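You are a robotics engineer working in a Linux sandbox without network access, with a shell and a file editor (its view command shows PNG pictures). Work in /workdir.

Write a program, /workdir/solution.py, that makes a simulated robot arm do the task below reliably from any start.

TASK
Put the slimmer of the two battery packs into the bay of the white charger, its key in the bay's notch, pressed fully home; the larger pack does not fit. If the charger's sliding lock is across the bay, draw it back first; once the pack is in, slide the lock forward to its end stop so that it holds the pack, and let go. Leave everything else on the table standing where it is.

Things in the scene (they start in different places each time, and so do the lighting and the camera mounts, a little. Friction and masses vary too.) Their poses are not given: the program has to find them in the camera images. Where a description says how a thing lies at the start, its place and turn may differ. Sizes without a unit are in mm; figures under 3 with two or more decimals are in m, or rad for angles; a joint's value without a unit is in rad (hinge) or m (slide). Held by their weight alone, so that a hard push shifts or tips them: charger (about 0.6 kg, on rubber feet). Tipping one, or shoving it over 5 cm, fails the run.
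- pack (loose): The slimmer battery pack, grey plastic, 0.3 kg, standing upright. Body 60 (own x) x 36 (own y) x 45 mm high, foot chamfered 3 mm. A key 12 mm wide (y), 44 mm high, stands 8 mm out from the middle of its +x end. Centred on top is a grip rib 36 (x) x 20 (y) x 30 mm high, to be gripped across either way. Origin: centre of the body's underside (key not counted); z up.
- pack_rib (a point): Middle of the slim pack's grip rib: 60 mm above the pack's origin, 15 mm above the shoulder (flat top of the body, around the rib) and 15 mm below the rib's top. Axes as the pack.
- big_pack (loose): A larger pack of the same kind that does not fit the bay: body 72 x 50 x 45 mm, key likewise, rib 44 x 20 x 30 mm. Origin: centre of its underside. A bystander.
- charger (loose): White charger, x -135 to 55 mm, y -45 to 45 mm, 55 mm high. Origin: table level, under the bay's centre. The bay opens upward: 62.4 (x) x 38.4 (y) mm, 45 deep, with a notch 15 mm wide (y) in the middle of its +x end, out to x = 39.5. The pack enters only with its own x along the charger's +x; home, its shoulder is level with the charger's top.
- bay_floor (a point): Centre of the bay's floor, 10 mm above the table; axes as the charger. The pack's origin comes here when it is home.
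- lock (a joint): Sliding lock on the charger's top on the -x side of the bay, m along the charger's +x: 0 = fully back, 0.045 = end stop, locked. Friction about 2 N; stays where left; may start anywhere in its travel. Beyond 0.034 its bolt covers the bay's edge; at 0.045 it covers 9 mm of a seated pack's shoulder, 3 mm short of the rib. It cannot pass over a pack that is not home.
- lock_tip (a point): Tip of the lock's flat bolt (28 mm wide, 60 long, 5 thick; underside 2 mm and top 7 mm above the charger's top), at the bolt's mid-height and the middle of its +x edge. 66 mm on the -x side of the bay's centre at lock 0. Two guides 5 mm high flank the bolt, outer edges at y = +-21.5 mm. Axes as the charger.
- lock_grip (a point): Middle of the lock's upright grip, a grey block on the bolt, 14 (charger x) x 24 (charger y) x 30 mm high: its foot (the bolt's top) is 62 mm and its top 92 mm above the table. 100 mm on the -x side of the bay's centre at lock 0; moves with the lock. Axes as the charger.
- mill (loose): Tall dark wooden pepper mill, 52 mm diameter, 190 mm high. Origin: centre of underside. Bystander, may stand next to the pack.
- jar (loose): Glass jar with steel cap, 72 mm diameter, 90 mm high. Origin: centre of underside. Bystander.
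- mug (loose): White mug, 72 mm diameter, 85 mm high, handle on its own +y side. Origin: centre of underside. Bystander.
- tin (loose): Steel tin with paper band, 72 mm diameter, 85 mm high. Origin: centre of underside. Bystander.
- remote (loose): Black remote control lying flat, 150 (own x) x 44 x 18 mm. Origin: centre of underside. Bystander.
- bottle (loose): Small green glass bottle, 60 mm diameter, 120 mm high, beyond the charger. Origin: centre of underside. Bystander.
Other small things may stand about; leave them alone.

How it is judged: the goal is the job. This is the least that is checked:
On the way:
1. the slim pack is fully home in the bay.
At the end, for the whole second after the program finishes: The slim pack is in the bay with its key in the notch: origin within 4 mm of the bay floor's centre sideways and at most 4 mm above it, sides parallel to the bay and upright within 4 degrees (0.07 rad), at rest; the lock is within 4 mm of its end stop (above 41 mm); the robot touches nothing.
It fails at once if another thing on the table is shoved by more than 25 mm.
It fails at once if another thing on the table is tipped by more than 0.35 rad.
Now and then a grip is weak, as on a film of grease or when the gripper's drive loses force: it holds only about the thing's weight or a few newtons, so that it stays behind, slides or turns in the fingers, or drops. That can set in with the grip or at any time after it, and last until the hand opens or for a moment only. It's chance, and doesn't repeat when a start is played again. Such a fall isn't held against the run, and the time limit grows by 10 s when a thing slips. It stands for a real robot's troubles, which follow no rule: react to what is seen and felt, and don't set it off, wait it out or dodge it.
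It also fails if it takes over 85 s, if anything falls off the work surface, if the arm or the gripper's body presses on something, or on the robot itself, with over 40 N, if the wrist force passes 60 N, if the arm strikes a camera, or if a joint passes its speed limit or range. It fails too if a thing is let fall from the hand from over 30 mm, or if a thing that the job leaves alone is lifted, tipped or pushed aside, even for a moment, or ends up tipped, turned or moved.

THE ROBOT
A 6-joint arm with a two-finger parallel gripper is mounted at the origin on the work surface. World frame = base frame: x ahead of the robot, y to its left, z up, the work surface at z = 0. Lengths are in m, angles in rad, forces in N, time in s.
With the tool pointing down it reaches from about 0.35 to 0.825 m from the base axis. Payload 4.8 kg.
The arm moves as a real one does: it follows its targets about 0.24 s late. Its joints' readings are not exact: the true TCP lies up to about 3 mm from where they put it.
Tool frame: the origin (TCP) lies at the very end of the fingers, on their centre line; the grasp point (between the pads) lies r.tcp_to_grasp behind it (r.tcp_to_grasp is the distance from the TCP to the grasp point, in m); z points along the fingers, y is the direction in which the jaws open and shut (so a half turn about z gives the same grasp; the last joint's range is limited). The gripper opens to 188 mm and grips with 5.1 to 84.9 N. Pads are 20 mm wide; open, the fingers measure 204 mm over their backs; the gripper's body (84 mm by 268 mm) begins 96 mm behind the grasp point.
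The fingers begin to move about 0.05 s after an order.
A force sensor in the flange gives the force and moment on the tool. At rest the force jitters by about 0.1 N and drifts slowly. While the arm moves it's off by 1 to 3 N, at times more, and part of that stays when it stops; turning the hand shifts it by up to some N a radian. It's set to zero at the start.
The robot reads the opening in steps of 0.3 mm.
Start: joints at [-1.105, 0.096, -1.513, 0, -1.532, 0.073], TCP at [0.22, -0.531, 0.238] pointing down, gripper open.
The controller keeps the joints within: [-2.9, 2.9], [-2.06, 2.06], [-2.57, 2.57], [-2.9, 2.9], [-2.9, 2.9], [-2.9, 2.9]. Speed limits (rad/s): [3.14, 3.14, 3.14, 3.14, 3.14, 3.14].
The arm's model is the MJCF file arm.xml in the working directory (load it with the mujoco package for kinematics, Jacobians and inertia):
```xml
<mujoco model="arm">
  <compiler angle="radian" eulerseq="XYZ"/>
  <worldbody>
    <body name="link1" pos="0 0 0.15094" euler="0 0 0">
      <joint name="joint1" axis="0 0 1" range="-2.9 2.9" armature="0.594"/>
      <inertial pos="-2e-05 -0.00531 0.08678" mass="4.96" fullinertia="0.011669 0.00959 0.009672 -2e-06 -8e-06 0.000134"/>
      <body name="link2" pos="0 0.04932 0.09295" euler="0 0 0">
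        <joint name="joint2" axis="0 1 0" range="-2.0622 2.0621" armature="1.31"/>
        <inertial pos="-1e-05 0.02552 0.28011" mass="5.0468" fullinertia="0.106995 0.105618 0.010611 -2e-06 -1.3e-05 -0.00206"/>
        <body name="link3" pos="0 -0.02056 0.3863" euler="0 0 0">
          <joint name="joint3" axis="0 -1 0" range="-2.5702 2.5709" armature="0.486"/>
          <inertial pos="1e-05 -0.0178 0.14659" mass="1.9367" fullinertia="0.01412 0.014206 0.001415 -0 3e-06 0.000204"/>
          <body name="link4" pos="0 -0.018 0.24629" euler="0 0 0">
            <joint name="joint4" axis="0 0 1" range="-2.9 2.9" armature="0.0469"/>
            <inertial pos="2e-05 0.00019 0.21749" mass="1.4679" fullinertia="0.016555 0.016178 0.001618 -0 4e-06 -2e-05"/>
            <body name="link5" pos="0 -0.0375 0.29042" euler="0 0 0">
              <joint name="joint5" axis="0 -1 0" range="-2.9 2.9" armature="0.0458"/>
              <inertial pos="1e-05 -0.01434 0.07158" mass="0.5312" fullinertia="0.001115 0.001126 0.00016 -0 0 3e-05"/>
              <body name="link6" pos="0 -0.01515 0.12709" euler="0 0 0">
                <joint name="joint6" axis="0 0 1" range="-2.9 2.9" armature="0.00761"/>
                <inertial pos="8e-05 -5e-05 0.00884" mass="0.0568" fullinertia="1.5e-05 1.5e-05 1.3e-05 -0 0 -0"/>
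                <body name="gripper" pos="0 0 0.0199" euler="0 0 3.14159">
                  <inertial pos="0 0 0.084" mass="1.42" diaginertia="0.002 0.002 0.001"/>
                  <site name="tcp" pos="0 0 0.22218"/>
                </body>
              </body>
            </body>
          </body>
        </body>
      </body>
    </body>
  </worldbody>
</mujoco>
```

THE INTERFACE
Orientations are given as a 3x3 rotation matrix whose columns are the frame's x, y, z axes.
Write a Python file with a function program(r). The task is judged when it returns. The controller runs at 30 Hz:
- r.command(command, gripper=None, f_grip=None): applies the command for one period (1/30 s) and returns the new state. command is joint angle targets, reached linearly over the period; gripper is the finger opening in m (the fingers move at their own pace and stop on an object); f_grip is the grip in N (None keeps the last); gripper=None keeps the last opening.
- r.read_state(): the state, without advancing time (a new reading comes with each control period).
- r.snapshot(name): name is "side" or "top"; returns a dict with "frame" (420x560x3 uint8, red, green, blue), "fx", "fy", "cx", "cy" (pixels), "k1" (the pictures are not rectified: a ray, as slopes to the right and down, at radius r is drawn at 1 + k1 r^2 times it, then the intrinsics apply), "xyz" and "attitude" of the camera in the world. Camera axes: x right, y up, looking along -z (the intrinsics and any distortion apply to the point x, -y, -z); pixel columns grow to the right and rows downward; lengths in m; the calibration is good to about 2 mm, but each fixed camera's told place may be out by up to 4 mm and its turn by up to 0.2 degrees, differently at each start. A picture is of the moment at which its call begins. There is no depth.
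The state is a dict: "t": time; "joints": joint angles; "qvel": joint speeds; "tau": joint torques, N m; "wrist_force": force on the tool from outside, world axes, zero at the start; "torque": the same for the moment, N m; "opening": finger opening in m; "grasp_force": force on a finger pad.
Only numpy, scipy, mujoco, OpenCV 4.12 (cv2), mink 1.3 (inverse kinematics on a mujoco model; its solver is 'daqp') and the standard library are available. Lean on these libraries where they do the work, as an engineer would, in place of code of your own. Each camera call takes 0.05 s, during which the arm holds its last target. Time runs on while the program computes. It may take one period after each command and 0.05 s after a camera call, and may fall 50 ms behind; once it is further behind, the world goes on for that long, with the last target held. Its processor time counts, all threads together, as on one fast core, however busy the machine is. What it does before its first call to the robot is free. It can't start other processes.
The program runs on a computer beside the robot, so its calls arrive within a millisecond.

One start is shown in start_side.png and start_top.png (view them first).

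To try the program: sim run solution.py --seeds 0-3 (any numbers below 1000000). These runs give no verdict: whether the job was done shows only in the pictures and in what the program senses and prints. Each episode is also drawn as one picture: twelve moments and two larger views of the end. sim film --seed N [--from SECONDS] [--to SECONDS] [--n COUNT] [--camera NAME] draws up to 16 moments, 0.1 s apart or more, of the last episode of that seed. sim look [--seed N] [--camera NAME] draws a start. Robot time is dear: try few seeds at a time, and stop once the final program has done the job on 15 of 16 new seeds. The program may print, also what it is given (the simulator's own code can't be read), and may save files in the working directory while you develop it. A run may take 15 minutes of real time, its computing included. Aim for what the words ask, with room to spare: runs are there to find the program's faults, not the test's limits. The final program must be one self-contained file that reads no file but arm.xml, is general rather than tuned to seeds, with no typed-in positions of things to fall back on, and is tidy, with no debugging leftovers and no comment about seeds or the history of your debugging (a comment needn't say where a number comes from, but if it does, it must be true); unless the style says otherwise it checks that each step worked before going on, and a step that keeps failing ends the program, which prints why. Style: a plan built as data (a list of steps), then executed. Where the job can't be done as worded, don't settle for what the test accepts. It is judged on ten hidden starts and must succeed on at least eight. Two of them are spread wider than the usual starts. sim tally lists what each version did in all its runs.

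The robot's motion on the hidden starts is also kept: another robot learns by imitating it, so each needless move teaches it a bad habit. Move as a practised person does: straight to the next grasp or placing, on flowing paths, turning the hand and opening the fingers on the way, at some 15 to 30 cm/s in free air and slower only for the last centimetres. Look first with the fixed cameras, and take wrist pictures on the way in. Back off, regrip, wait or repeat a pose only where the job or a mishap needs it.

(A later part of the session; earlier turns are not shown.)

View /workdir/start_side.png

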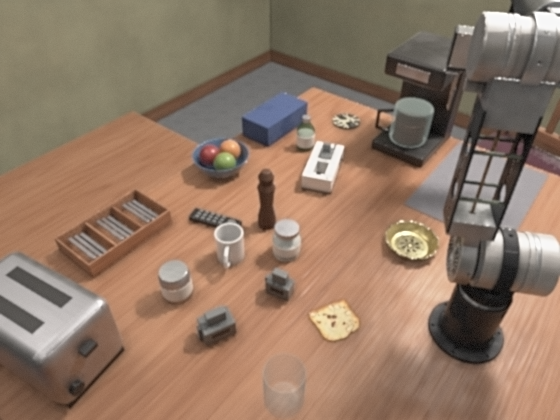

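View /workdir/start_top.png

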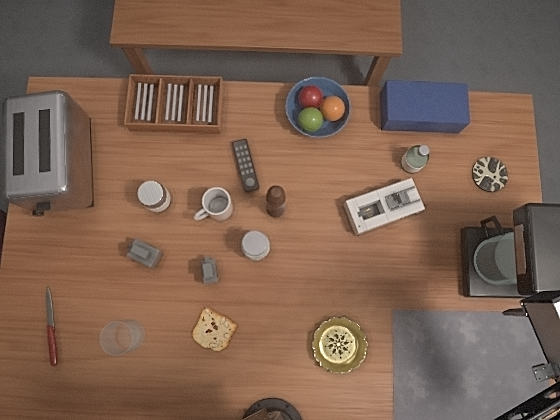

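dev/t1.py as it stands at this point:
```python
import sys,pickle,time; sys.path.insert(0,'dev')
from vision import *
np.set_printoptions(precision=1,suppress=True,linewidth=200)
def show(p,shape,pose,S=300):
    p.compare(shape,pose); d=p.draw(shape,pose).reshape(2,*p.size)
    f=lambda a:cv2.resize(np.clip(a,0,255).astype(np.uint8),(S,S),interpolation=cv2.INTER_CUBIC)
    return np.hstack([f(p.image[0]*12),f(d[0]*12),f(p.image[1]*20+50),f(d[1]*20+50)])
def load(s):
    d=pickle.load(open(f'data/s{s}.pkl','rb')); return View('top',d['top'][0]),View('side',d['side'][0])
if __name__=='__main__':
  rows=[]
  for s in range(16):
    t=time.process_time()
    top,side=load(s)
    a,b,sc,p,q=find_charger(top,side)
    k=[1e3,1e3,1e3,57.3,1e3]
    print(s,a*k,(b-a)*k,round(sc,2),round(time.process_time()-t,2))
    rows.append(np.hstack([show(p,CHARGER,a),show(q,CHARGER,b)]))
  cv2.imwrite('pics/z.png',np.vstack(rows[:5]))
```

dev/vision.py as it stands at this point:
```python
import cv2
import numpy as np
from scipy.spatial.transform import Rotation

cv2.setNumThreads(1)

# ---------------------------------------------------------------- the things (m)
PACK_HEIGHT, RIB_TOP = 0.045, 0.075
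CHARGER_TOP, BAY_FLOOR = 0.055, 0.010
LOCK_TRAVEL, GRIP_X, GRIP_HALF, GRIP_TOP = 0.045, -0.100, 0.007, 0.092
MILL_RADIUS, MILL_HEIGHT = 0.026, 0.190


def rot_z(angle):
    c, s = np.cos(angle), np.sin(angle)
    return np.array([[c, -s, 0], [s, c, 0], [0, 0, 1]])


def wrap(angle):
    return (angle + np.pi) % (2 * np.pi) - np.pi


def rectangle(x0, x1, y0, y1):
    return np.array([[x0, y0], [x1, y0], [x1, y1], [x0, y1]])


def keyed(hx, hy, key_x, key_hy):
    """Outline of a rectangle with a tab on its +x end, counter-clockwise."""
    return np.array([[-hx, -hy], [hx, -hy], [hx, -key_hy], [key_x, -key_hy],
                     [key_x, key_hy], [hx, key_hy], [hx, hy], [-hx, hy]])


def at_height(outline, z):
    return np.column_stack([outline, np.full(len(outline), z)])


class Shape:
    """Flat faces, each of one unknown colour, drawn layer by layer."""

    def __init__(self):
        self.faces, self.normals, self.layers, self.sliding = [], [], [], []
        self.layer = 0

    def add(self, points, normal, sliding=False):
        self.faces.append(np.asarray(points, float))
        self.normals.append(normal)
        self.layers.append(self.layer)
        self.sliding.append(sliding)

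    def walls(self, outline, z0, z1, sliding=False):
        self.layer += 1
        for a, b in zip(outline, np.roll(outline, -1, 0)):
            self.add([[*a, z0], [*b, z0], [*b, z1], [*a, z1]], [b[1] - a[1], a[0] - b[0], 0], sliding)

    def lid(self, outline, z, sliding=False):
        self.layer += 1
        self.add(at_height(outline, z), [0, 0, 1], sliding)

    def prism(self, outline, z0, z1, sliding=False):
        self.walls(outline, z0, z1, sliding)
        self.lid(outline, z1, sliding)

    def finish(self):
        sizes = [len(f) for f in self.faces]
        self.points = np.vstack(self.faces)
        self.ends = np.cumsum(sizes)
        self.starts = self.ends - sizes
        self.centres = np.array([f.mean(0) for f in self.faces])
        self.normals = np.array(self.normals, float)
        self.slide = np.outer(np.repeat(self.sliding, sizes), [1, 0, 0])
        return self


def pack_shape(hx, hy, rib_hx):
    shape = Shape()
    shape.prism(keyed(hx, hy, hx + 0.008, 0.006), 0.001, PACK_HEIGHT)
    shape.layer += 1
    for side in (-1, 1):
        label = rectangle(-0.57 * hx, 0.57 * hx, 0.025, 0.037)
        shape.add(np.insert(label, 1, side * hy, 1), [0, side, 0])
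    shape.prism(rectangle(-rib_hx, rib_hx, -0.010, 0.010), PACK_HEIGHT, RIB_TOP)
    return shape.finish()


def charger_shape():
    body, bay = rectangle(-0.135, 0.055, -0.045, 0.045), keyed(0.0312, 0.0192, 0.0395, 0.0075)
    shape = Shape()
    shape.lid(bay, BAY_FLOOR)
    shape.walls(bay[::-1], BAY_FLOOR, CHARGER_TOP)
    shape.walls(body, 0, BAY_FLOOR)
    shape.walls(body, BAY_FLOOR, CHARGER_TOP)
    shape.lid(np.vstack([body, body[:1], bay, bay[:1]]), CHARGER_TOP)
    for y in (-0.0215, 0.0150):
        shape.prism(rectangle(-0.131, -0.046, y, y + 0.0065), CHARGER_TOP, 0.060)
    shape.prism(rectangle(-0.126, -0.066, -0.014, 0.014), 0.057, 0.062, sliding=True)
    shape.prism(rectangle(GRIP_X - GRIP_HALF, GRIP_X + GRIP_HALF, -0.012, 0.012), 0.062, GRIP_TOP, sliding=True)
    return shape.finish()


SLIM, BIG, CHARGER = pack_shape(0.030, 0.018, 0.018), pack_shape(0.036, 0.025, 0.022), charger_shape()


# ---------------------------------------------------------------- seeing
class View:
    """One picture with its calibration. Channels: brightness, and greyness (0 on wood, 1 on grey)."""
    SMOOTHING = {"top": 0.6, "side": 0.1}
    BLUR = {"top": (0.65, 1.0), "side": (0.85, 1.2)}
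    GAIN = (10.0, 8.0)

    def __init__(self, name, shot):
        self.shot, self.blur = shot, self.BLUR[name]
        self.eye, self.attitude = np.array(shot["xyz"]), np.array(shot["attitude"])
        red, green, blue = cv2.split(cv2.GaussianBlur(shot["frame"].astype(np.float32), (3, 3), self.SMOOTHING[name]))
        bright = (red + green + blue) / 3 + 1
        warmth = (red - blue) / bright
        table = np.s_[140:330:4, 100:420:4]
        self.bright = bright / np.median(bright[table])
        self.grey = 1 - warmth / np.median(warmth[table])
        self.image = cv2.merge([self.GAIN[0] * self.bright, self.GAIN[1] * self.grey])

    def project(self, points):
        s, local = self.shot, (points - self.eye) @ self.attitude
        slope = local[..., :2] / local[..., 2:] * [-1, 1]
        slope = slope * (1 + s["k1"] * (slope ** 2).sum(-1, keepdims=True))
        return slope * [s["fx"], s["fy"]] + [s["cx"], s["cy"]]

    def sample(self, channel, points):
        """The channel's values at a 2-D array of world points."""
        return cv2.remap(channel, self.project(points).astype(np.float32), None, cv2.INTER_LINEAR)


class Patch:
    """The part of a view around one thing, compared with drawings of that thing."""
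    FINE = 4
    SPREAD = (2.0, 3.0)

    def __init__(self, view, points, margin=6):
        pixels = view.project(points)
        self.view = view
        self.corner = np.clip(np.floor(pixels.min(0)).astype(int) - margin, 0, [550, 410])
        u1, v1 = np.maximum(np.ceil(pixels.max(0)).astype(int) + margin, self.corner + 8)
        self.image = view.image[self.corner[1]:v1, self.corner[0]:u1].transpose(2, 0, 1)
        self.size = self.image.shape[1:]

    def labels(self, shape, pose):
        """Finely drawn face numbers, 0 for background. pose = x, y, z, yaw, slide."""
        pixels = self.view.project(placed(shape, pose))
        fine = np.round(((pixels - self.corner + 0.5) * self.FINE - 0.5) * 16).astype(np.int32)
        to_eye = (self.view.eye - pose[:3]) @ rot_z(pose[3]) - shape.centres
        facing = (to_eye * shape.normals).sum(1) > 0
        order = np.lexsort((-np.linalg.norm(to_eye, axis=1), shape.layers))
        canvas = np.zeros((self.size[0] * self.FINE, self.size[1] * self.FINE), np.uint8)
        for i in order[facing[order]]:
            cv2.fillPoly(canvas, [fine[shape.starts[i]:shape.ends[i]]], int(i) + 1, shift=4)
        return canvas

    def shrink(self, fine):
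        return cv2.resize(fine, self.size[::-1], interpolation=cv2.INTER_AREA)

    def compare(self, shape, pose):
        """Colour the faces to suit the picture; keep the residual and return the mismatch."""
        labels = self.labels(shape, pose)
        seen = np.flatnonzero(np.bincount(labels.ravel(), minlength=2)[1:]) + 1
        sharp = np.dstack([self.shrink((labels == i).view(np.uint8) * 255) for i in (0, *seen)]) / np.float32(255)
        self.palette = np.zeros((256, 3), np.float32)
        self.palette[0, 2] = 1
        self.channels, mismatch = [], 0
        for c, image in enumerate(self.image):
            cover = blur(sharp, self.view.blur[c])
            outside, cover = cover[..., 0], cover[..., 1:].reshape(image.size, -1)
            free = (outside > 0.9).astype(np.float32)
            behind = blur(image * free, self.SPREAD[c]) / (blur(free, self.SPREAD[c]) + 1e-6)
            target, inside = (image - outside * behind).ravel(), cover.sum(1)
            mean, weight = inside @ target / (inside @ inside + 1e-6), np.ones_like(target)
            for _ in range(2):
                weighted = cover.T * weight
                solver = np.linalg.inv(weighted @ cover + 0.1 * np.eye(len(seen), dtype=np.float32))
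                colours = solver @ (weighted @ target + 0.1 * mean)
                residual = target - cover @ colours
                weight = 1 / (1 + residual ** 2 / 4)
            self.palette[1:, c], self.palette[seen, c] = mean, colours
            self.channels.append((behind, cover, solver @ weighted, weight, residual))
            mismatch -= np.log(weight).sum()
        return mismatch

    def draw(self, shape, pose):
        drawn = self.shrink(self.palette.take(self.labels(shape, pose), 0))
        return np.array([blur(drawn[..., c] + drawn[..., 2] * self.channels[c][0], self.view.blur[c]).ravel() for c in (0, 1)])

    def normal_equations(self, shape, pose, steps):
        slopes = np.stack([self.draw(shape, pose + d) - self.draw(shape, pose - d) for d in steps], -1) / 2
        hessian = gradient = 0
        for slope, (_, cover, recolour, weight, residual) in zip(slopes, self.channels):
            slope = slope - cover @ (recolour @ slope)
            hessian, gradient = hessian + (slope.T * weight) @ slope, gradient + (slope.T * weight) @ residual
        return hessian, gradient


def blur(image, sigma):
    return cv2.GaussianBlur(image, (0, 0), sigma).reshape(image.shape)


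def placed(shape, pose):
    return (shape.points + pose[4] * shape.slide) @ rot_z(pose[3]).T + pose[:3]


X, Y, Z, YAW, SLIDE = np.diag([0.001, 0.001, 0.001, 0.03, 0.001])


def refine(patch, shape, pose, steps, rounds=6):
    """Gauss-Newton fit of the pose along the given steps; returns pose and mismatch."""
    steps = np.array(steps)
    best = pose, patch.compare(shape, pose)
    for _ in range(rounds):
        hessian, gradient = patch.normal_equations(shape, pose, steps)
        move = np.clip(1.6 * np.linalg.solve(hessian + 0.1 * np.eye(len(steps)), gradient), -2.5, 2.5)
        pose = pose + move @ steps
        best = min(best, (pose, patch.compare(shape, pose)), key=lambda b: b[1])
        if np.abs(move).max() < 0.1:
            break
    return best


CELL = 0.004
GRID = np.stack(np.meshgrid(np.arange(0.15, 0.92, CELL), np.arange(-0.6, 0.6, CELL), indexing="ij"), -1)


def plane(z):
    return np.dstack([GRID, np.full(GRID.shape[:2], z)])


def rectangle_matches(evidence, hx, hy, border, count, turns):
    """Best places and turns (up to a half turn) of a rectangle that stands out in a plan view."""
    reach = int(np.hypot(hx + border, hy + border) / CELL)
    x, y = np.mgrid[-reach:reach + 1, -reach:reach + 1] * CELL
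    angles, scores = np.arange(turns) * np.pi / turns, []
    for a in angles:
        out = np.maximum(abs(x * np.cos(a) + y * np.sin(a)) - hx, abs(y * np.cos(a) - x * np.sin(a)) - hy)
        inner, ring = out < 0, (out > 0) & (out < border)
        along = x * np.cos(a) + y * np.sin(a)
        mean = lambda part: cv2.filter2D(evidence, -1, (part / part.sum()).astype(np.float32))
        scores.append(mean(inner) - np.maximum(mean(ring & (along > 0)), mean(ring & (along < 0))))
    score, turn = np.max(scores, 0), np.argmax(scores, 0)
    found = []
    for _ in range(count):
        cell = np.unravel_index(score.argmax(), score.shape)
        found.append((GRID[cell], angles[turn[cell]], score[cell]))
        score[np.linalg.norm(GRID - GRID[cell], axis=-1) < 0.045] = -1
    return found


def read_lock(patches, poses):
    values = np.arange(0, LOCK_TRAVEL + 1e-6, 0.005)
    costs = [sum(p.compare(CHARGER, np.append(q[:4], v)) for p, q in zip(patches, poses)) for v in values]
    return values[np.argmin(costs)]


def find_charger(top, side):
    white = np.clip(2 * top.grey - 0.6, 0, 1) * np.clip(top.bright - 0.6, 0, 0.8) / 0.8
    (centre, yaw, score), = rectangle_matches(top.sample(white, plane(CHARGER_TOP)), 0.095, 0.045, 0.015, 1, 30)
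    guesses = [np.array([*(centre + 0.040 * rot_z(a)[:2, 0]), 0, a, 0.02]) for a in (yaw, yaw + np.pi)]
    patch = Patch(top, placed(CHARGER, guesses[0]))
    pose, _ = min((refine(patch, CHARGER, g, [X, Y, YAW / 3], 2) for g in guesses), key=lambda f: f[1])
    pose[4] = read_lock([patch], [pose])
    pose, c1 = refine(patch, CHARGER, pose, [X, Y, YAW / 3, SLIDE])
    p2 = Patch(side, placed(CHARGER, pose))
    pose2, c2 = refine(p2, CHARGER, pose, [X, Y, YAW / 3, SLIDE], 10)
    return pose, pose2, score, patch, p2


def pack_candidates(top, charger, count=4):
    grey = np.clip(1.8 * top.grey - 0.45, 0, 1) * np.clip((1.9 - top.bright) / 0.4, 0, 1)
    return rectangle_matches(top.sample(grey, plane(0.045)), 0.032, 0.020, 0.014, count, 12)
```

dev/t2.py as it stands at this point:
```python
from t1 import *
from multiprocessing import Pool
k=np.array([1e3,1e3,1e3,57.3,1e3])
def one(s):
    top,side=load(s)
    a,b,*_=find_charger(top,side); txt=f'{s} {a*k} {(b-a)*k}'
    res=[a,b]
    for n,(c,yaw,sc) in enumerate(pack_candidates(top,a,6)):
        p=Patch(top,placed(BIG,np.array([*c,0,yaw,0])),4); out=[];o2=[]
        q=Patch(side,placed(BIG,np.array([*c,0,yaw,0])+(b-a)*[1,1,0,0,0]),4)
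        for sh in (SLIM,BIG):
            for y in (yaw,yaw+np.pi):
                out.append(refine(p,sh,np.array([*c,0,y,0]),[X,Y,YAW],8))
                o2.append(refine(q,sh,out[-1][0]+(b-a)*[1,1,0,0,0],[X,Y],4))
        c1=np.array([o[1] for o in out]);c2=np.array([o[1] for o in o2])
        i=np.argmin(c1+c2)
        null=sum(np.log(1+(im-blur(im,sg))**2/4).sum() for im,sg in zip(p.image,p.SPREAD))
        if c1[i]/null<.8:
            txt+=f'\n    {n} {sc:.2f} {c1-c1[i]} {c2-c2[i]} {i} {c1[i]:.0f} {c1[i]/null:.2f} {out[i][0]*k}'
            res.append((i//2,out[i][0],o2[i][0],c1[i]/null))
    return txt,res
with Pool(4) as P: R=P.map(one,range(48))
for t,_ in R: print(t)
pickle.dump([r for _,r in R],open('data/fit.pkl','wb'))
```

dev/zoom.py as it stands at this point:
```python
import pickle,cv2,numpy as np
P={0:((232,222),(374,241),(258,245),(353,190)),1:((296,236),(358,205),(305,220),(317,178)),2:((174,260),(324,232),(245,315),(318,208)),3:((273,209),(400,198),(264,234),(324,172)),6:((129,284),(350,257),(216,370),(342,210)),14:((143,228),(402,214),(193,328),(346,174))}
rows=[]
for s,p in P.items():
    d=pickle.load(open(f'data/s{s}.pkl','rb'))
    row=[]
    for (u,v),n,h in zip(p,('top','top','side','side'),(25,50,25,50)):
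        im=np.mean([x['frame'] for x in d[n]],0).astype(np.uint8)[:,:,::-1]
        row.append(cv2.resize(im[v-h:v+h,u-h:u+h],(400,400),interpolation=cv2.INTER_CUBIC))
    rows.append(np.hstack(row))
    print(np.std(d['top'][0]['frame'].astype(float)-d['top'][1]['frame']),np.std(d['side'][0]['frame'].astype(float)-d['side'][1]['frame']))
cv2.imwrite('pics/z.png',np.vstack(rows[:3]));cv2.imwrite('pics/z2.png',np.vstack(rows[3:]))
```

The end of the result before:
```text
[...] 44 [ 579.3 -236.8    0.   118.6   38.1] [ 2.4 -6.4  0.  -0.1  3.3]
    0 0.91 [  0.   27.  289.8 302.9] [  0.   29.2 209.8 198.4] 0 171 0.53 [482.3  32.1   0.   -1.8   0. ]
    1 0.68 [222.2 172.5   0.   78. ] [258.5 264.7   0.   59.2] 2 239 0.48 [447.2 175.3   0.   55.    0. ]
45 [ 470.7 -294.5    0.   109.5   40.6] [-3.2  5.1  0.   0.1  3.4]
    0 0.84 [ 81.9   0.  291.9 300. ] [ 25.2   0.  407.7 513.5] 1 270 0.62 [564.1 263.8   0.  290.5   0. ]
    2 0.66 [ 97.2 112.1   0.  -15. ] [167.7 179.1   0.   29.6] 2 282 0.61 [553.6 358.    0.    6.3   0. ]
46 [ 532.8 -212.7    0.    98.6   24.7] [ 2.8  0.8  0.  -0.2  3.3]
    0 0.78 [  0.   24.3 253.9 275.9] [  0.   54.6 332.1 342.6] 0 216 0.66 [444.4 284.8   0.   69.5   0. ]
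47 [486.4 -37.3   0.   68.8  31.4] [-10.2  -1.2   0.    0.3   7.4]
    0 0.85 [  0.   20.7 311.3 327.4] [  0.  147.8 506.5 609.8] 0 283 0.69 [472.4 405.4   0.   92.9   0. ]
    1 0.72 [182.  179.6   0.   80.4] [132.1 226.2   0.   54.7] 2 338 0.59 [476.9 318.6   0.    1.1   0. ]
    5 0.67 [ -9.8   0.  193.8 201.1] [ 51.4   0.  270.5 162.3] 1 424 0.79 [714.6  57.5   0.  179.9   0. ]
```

```bash
cd /workdir; python - <<'E'
s=open('dev/vision.py').read()
a=s.index('CELL = 0.004'); b=s.index('def read_lock')
s=s[:a]+'''CELL = 0.004
GRID = np.stack(np.meshgrid(np.arange(-0.05, 1.1, CELL), np.arange(-0.575, 0.575, CELL), indexing="ij"), -1)
IN_REACH = (abs(np.linalg.norm(GRID, axis=-1) - 0.58) < 0.30) & (GRID[..., 0] > 0.15)


def plane(z):
    return np.dstack([GRID, np.full(GRID.shape[:2], z)])


def rectangle_matches(evidence, sizes, count, turns):
    """Best places and turns (up to a half turn) of rectangles that stand free in a plan view."""
    angles, scores = np.arange(turns) * np.pi / turns, []
    shape = evidence.shape[::-1]
    for angle in angles:
        spin = cv2.getRotationMatrix2D((shape[0] / 2, shape[1] / 2), -np.degrees(angle), 1)
        plan, best = cv2.warpAffine(evidence, spin, shape), -1
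        for size in sizes:
            rows, columns = (np.array(size) / CELL / 2).astype(int)
            ends, flanks = cv2.blur(plan, (2 * columns + 1, 3)), cv2.blur(plan, (3, 2 * rows + 1))
            around = [np.roll(ends, k * (rows + 3), 0) for k in (-1, 1)]
            around += [np.roll(flanks, k * (columns + 3), 1) for k in (-1, 1)]
            inside = cv2.blur(plan, (2 * columns + 1, 2 * rows + 1))
            best = np.maximum(best, inside - 0.4 * np.max(around, 0) - 0.6 * np.mean(around, 0))
        scores.append(cv2.warpAffine(best, spin, shape, flags=cv2.WARP_INVERSE_MAP | cv2.INTER_LINEAR))
    score, turn = np.max(scores, 0) * IN_REACH, np.argmax(scores, 0)
    found = []
    for _ in range(count):
        cell = np.unravel_index(score.argmax(), score.shape)
        found.append((GRID[cell], angles[turn[cell]], score[cell]))
        score[np.linalg.norm(GRID - GRID[cell], axis=-1) < 0.045] = -1
    return found


'''+s[b:]
s=s.replace("0.095, 0.045, 0.015, 1, 30)","[(0.188, 0.092)], 1, 30)").replace("0.032, 0.020, 0.014, count, 12","[(0.060, 0.036), (0.076, 0.052)], count, 12")
open('dev/vision.py','w').write(s)
E
cat > dev/t4.py <<'E'
from t1 import *
res=pickle.load(open('data/fit.pkl','rb'))
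ims=[]
for s in range(48):
    top,side=load(s); a,b=res[s][:2]
    t=time.process_time()
    C=pack_candidates(top,a,4); t=time.process_time()-t
    print(s,[(int(c[0]*1e3),int(c[1]*1e3),int(np.degrees(y)),int(100*sc)) for c,y,sc in C],round(t,2))
    g=np.stack(np.meshgrid(np.arange(-.14,.0,.0005),np.arange(-.03,.03,.0005)),-1)
    im=np.clip(top.sample(top.bright,np.dstack([g,np.full(g.shape[:2],.062)])@rot_z(a[3]).T+a[:3])*120,0,255).astype(np.uint8)
    im=np.dstack([im]*3); im=np.vstack([im,np.zeros((80,im.shape[1],3),np.uint8)])
    vals=np.arange(-.002,.0481,.001); tot=0
    for v,p,col in((top,a,(0,0,255)),(side,b,(0,255,0))):
        P=Patch(v,placed(CHARGER,p)); c=np.array([P.compare(CHARGER,np.append(p[:4],x)) for x in vals]); tot=tot+c
        px=((vals-.066+.14)/.0005); cv2.polylines(im,[np.stack([px,195-np.minimum((c-c.min())*.4,75)],1).astype(np.int32)],False,col)
    x=int(px[tot.argmin()]); cv2.line(im,(x,0),(x,30),(255,0,0)); cv2.putText(im,f'{s}: {vals[tot.argmin()]*1e3:.0f}',(5,150),0,.6,(255,255,255))
    ims.append(im)
cv2.imwrite('pics/z.png',np.vstack([np.hstack(ims[i*6:i*6+6]) for i in range(8)]))
E
OMP_NUM_THREADS=1 python dev/t4.py
```

View /workdir/pics/z.png

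```text
0 [(578, 25, 90, 89), (526, 121, 105, 85), (722, -306, 135, 79), (618, 169, 29, 68)] 0.04
1 [(530, 73, 105, 85), (486, -34, 0, 85), (730, -374, 119, 74), (426, 357, 75, 71)] 0.04
2 [(662, 213, 90, 88), (422, 277, 165, 85), (418, 21, 90, 72), (562, 197, 45, 64)] 0.04
3 [(478, 133, 59, 84), (538, 41, 135, 84), (690, -306, 119, 79), (598, 173, 45, 60)] 0.05
4 [(662, 157, 150, 86), (578, 297, 14, 85), (546, 41, 0, 78), (734, -338, 135, 74)] 0.04
5 [(566, -22, 45, 83), (426, 325, 14, 82), (694, -314, 119, 79), (462, 25, 135, 70)] 0.04
6 [(358, 385, 90, 85), (598, 349, 75, 83), (618, -58, 0, 75), (602, 133, 14, 71)] 0.04
7 [(458, 317, 59, 83), (470, 49, 14, 83), (746, -342, 119, 70), (414, 233, 90, 67)] 0.05
8 [(562, 5, 45, 86), (462, 81, 135, 84), (466, 193, 59, 75), (414, 325, 90, 71)] 0.05
9 [(586, 321, 119, 83), (454, 261, 90, 81), (406, 41, 90, 71), (638, -274, 119, 66)] 0.04
10 [(554, 17, 119, 83), (478, 241, 150, 82), (742, -398, 119, 71), (414, 33, 0, 71)] 0.04
11 [(426, 173, 59, 83), (422, 349, 90, 82), (682, -302, 150, 77), (554, 133, 29, 74)] 0.05
12 [(410, 201, 105, 86), (478, 313, 90, 84), (726, -386, 135, 71), (650, -571, 90, 66)] 0.04
13 [(578, 325, 90, 85), (718, -366, 119, 76), (538, 69, 45, 63), (530, 417, 75, 63)] 0.04
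14 [(610, 333, 45, 86), (482, 361, 29, 84), (446, 153, 45, 73), (598, 25, 14, 67)] 0.04
15 [(462, 361, 119, 83), (654, 201, 45, 71), (674, -554, 14, 64), (678, -374, 75, 58)] 0.04
16 [(406, 189, 45, 85), (522, 145, 45, 81), (722, -310, 150, 77), (414, 309, 75, 73)] 0.04
17 [(574, 321, 90, 84), (422, 325, 59, 82), (710, -342, 119, 79), (422, 45, 119, 69)] 0.04
18 [(466, 61, 14, 85), (470, -66, 135, 80), (686, -354, 150, 79), (550, 157, 29, 73)] 0.04
19 [(434, 201, 75, 79), (742, -362, 135, 73), (602, 325, 59, 72), (482, 397, 59, 70)] 0.04
20 [(434, 277, 29, 85), (626, 253, 150, 82), (702, -302, 165, 78), (526, 13, 0, 75)] 0.05
21 [(698, -322, 135, 78), (542, 13, 165, 77), (306, 93, 90, 71), (486, 193, 135, 71)] 0.05
22 [(574, 337, 90, 86), (566, 101, 90, 85), (690, -366, 119, 77), (430, 317, 75, 68)] 0.04
23 [(410, 141, 105, 85), (546, -50, 29, 83), (458, 49, 0, 66), (570, 325, 59, 60)] 0.04
24 [(474, -10, 0, 87), (582, 73, 59, 86), (694, -326, 119, 79), (674, -554, 14, 71)] 0.05
25 [(494, 57, 0, 82), (578, 289, 90, 81), (442, 201, 90, 73), (670, -554, 14, 61)] 0.05
26 [(430, 329, 119, 87), (366, 225, 135, 84), (690, -370, 150, 80), (438, 21, 0, 74)] 0.04
27 [(686, 209, 90, 87), (438, 221, 45, 87), (706, -394, 119, 73), (470, 25, 150, 70)] 0.05
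28 [(398, 13, 90, 87), (458, 193, 105, 86), (674, -554, 14, 65), (422, 321, 90, 64)] 0.05
29 [(498, 249, 90, 84), (478, 353, 59, 82), (566, 41, 0, 73), (590, 153, 59, 61)] 0.05
30 [(414, 45, 105, 82), (534, 249, 59, 76), (582, 25, 14, 75), (434, 285, 90, 68)] 0.04
31 [(614, 189, 59, 84), (434, 61, 105, 81), (706, -334, 119, 77), (454, 337, 75, 69)] 0.05
32 [(438, 57, 59, 86), (710, -326, 119, 81), (438, 329, 90, 77), (574, 37, 135, 64)] 0.05
33 [(586, 349, 45, 84), (618, 65, 45, 82), (742, -318, 119, 75), (402, 329, 90, 74)] 0.05
34 [(402, 309, 75, 78), (414, 185, 90, 77), (498, -78, 0, 67), (410, 29, 0, 63)] 0.04
35 [(390, 13, 45, 79), (530, 233, 150, 79), (418, 153, 45, 74), (702, -358, 150, 71)] 0.04
36 [(542, 273, 45, 88), (550, 89, 0, 83), (714, -366, 150, 70), (610, 209, 45, 68)] 0.04
37 [(634, 189, 0, 87), (418, 273, 119, 84), (718, -334, 119, 76), (578, 25, 0, 75)] 0.04
38 [(426, 161, 29, 84), (550, 9, 0, 75), (618, 201, 90, 74), (438, 1, 0, 71)] 0.04
39 [(562, 181, 45, 83), (474, -30, 75, 80), (406, 265, 90, 77), (418, 69, 135, 67)] 0.04
40 [(438, 321, 59, 84), (666, -314, 119, 78), (578, 85, 45, 78), (546, -2, 0, 68)] 0.04
41 [(582, 145, 14, 83), (670, -54, 59, 79), (390, 325, 90, 74), (694, -354, 150, 67)] 0.04
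42 [(530, 213, 0, 88), (454, 333, 119, 86), (542, 41, 0, 75), (670, -362, 135, 68)] 0.04
43 [(578, 29, 105, 86), (514, 125, 135, 85), (658, -370, 119, 74), (630, 209, 29, 73)] 0.04
44 [(482, 33, 0, 88), (446, 177, 59, 87), (718, -386, 119, 77), (574, 269, 135, 63)] 0.04
45 [(554, 357, 0, 89), (562, 261, 105, 83), (706, -374, 150, 75), (466, 149, 0, 72)] 0.04
46 [(546, 181, 45, 83), (446, 285, 75, 79), (710, -346, 135, 78), (414, 173, 90, 72)] 0.04
47 [(478, 317, 0, 90), (474, 405, 90, 82), (730, -358, 119, 76), (450, 193, 90, 71)] 0.05
```

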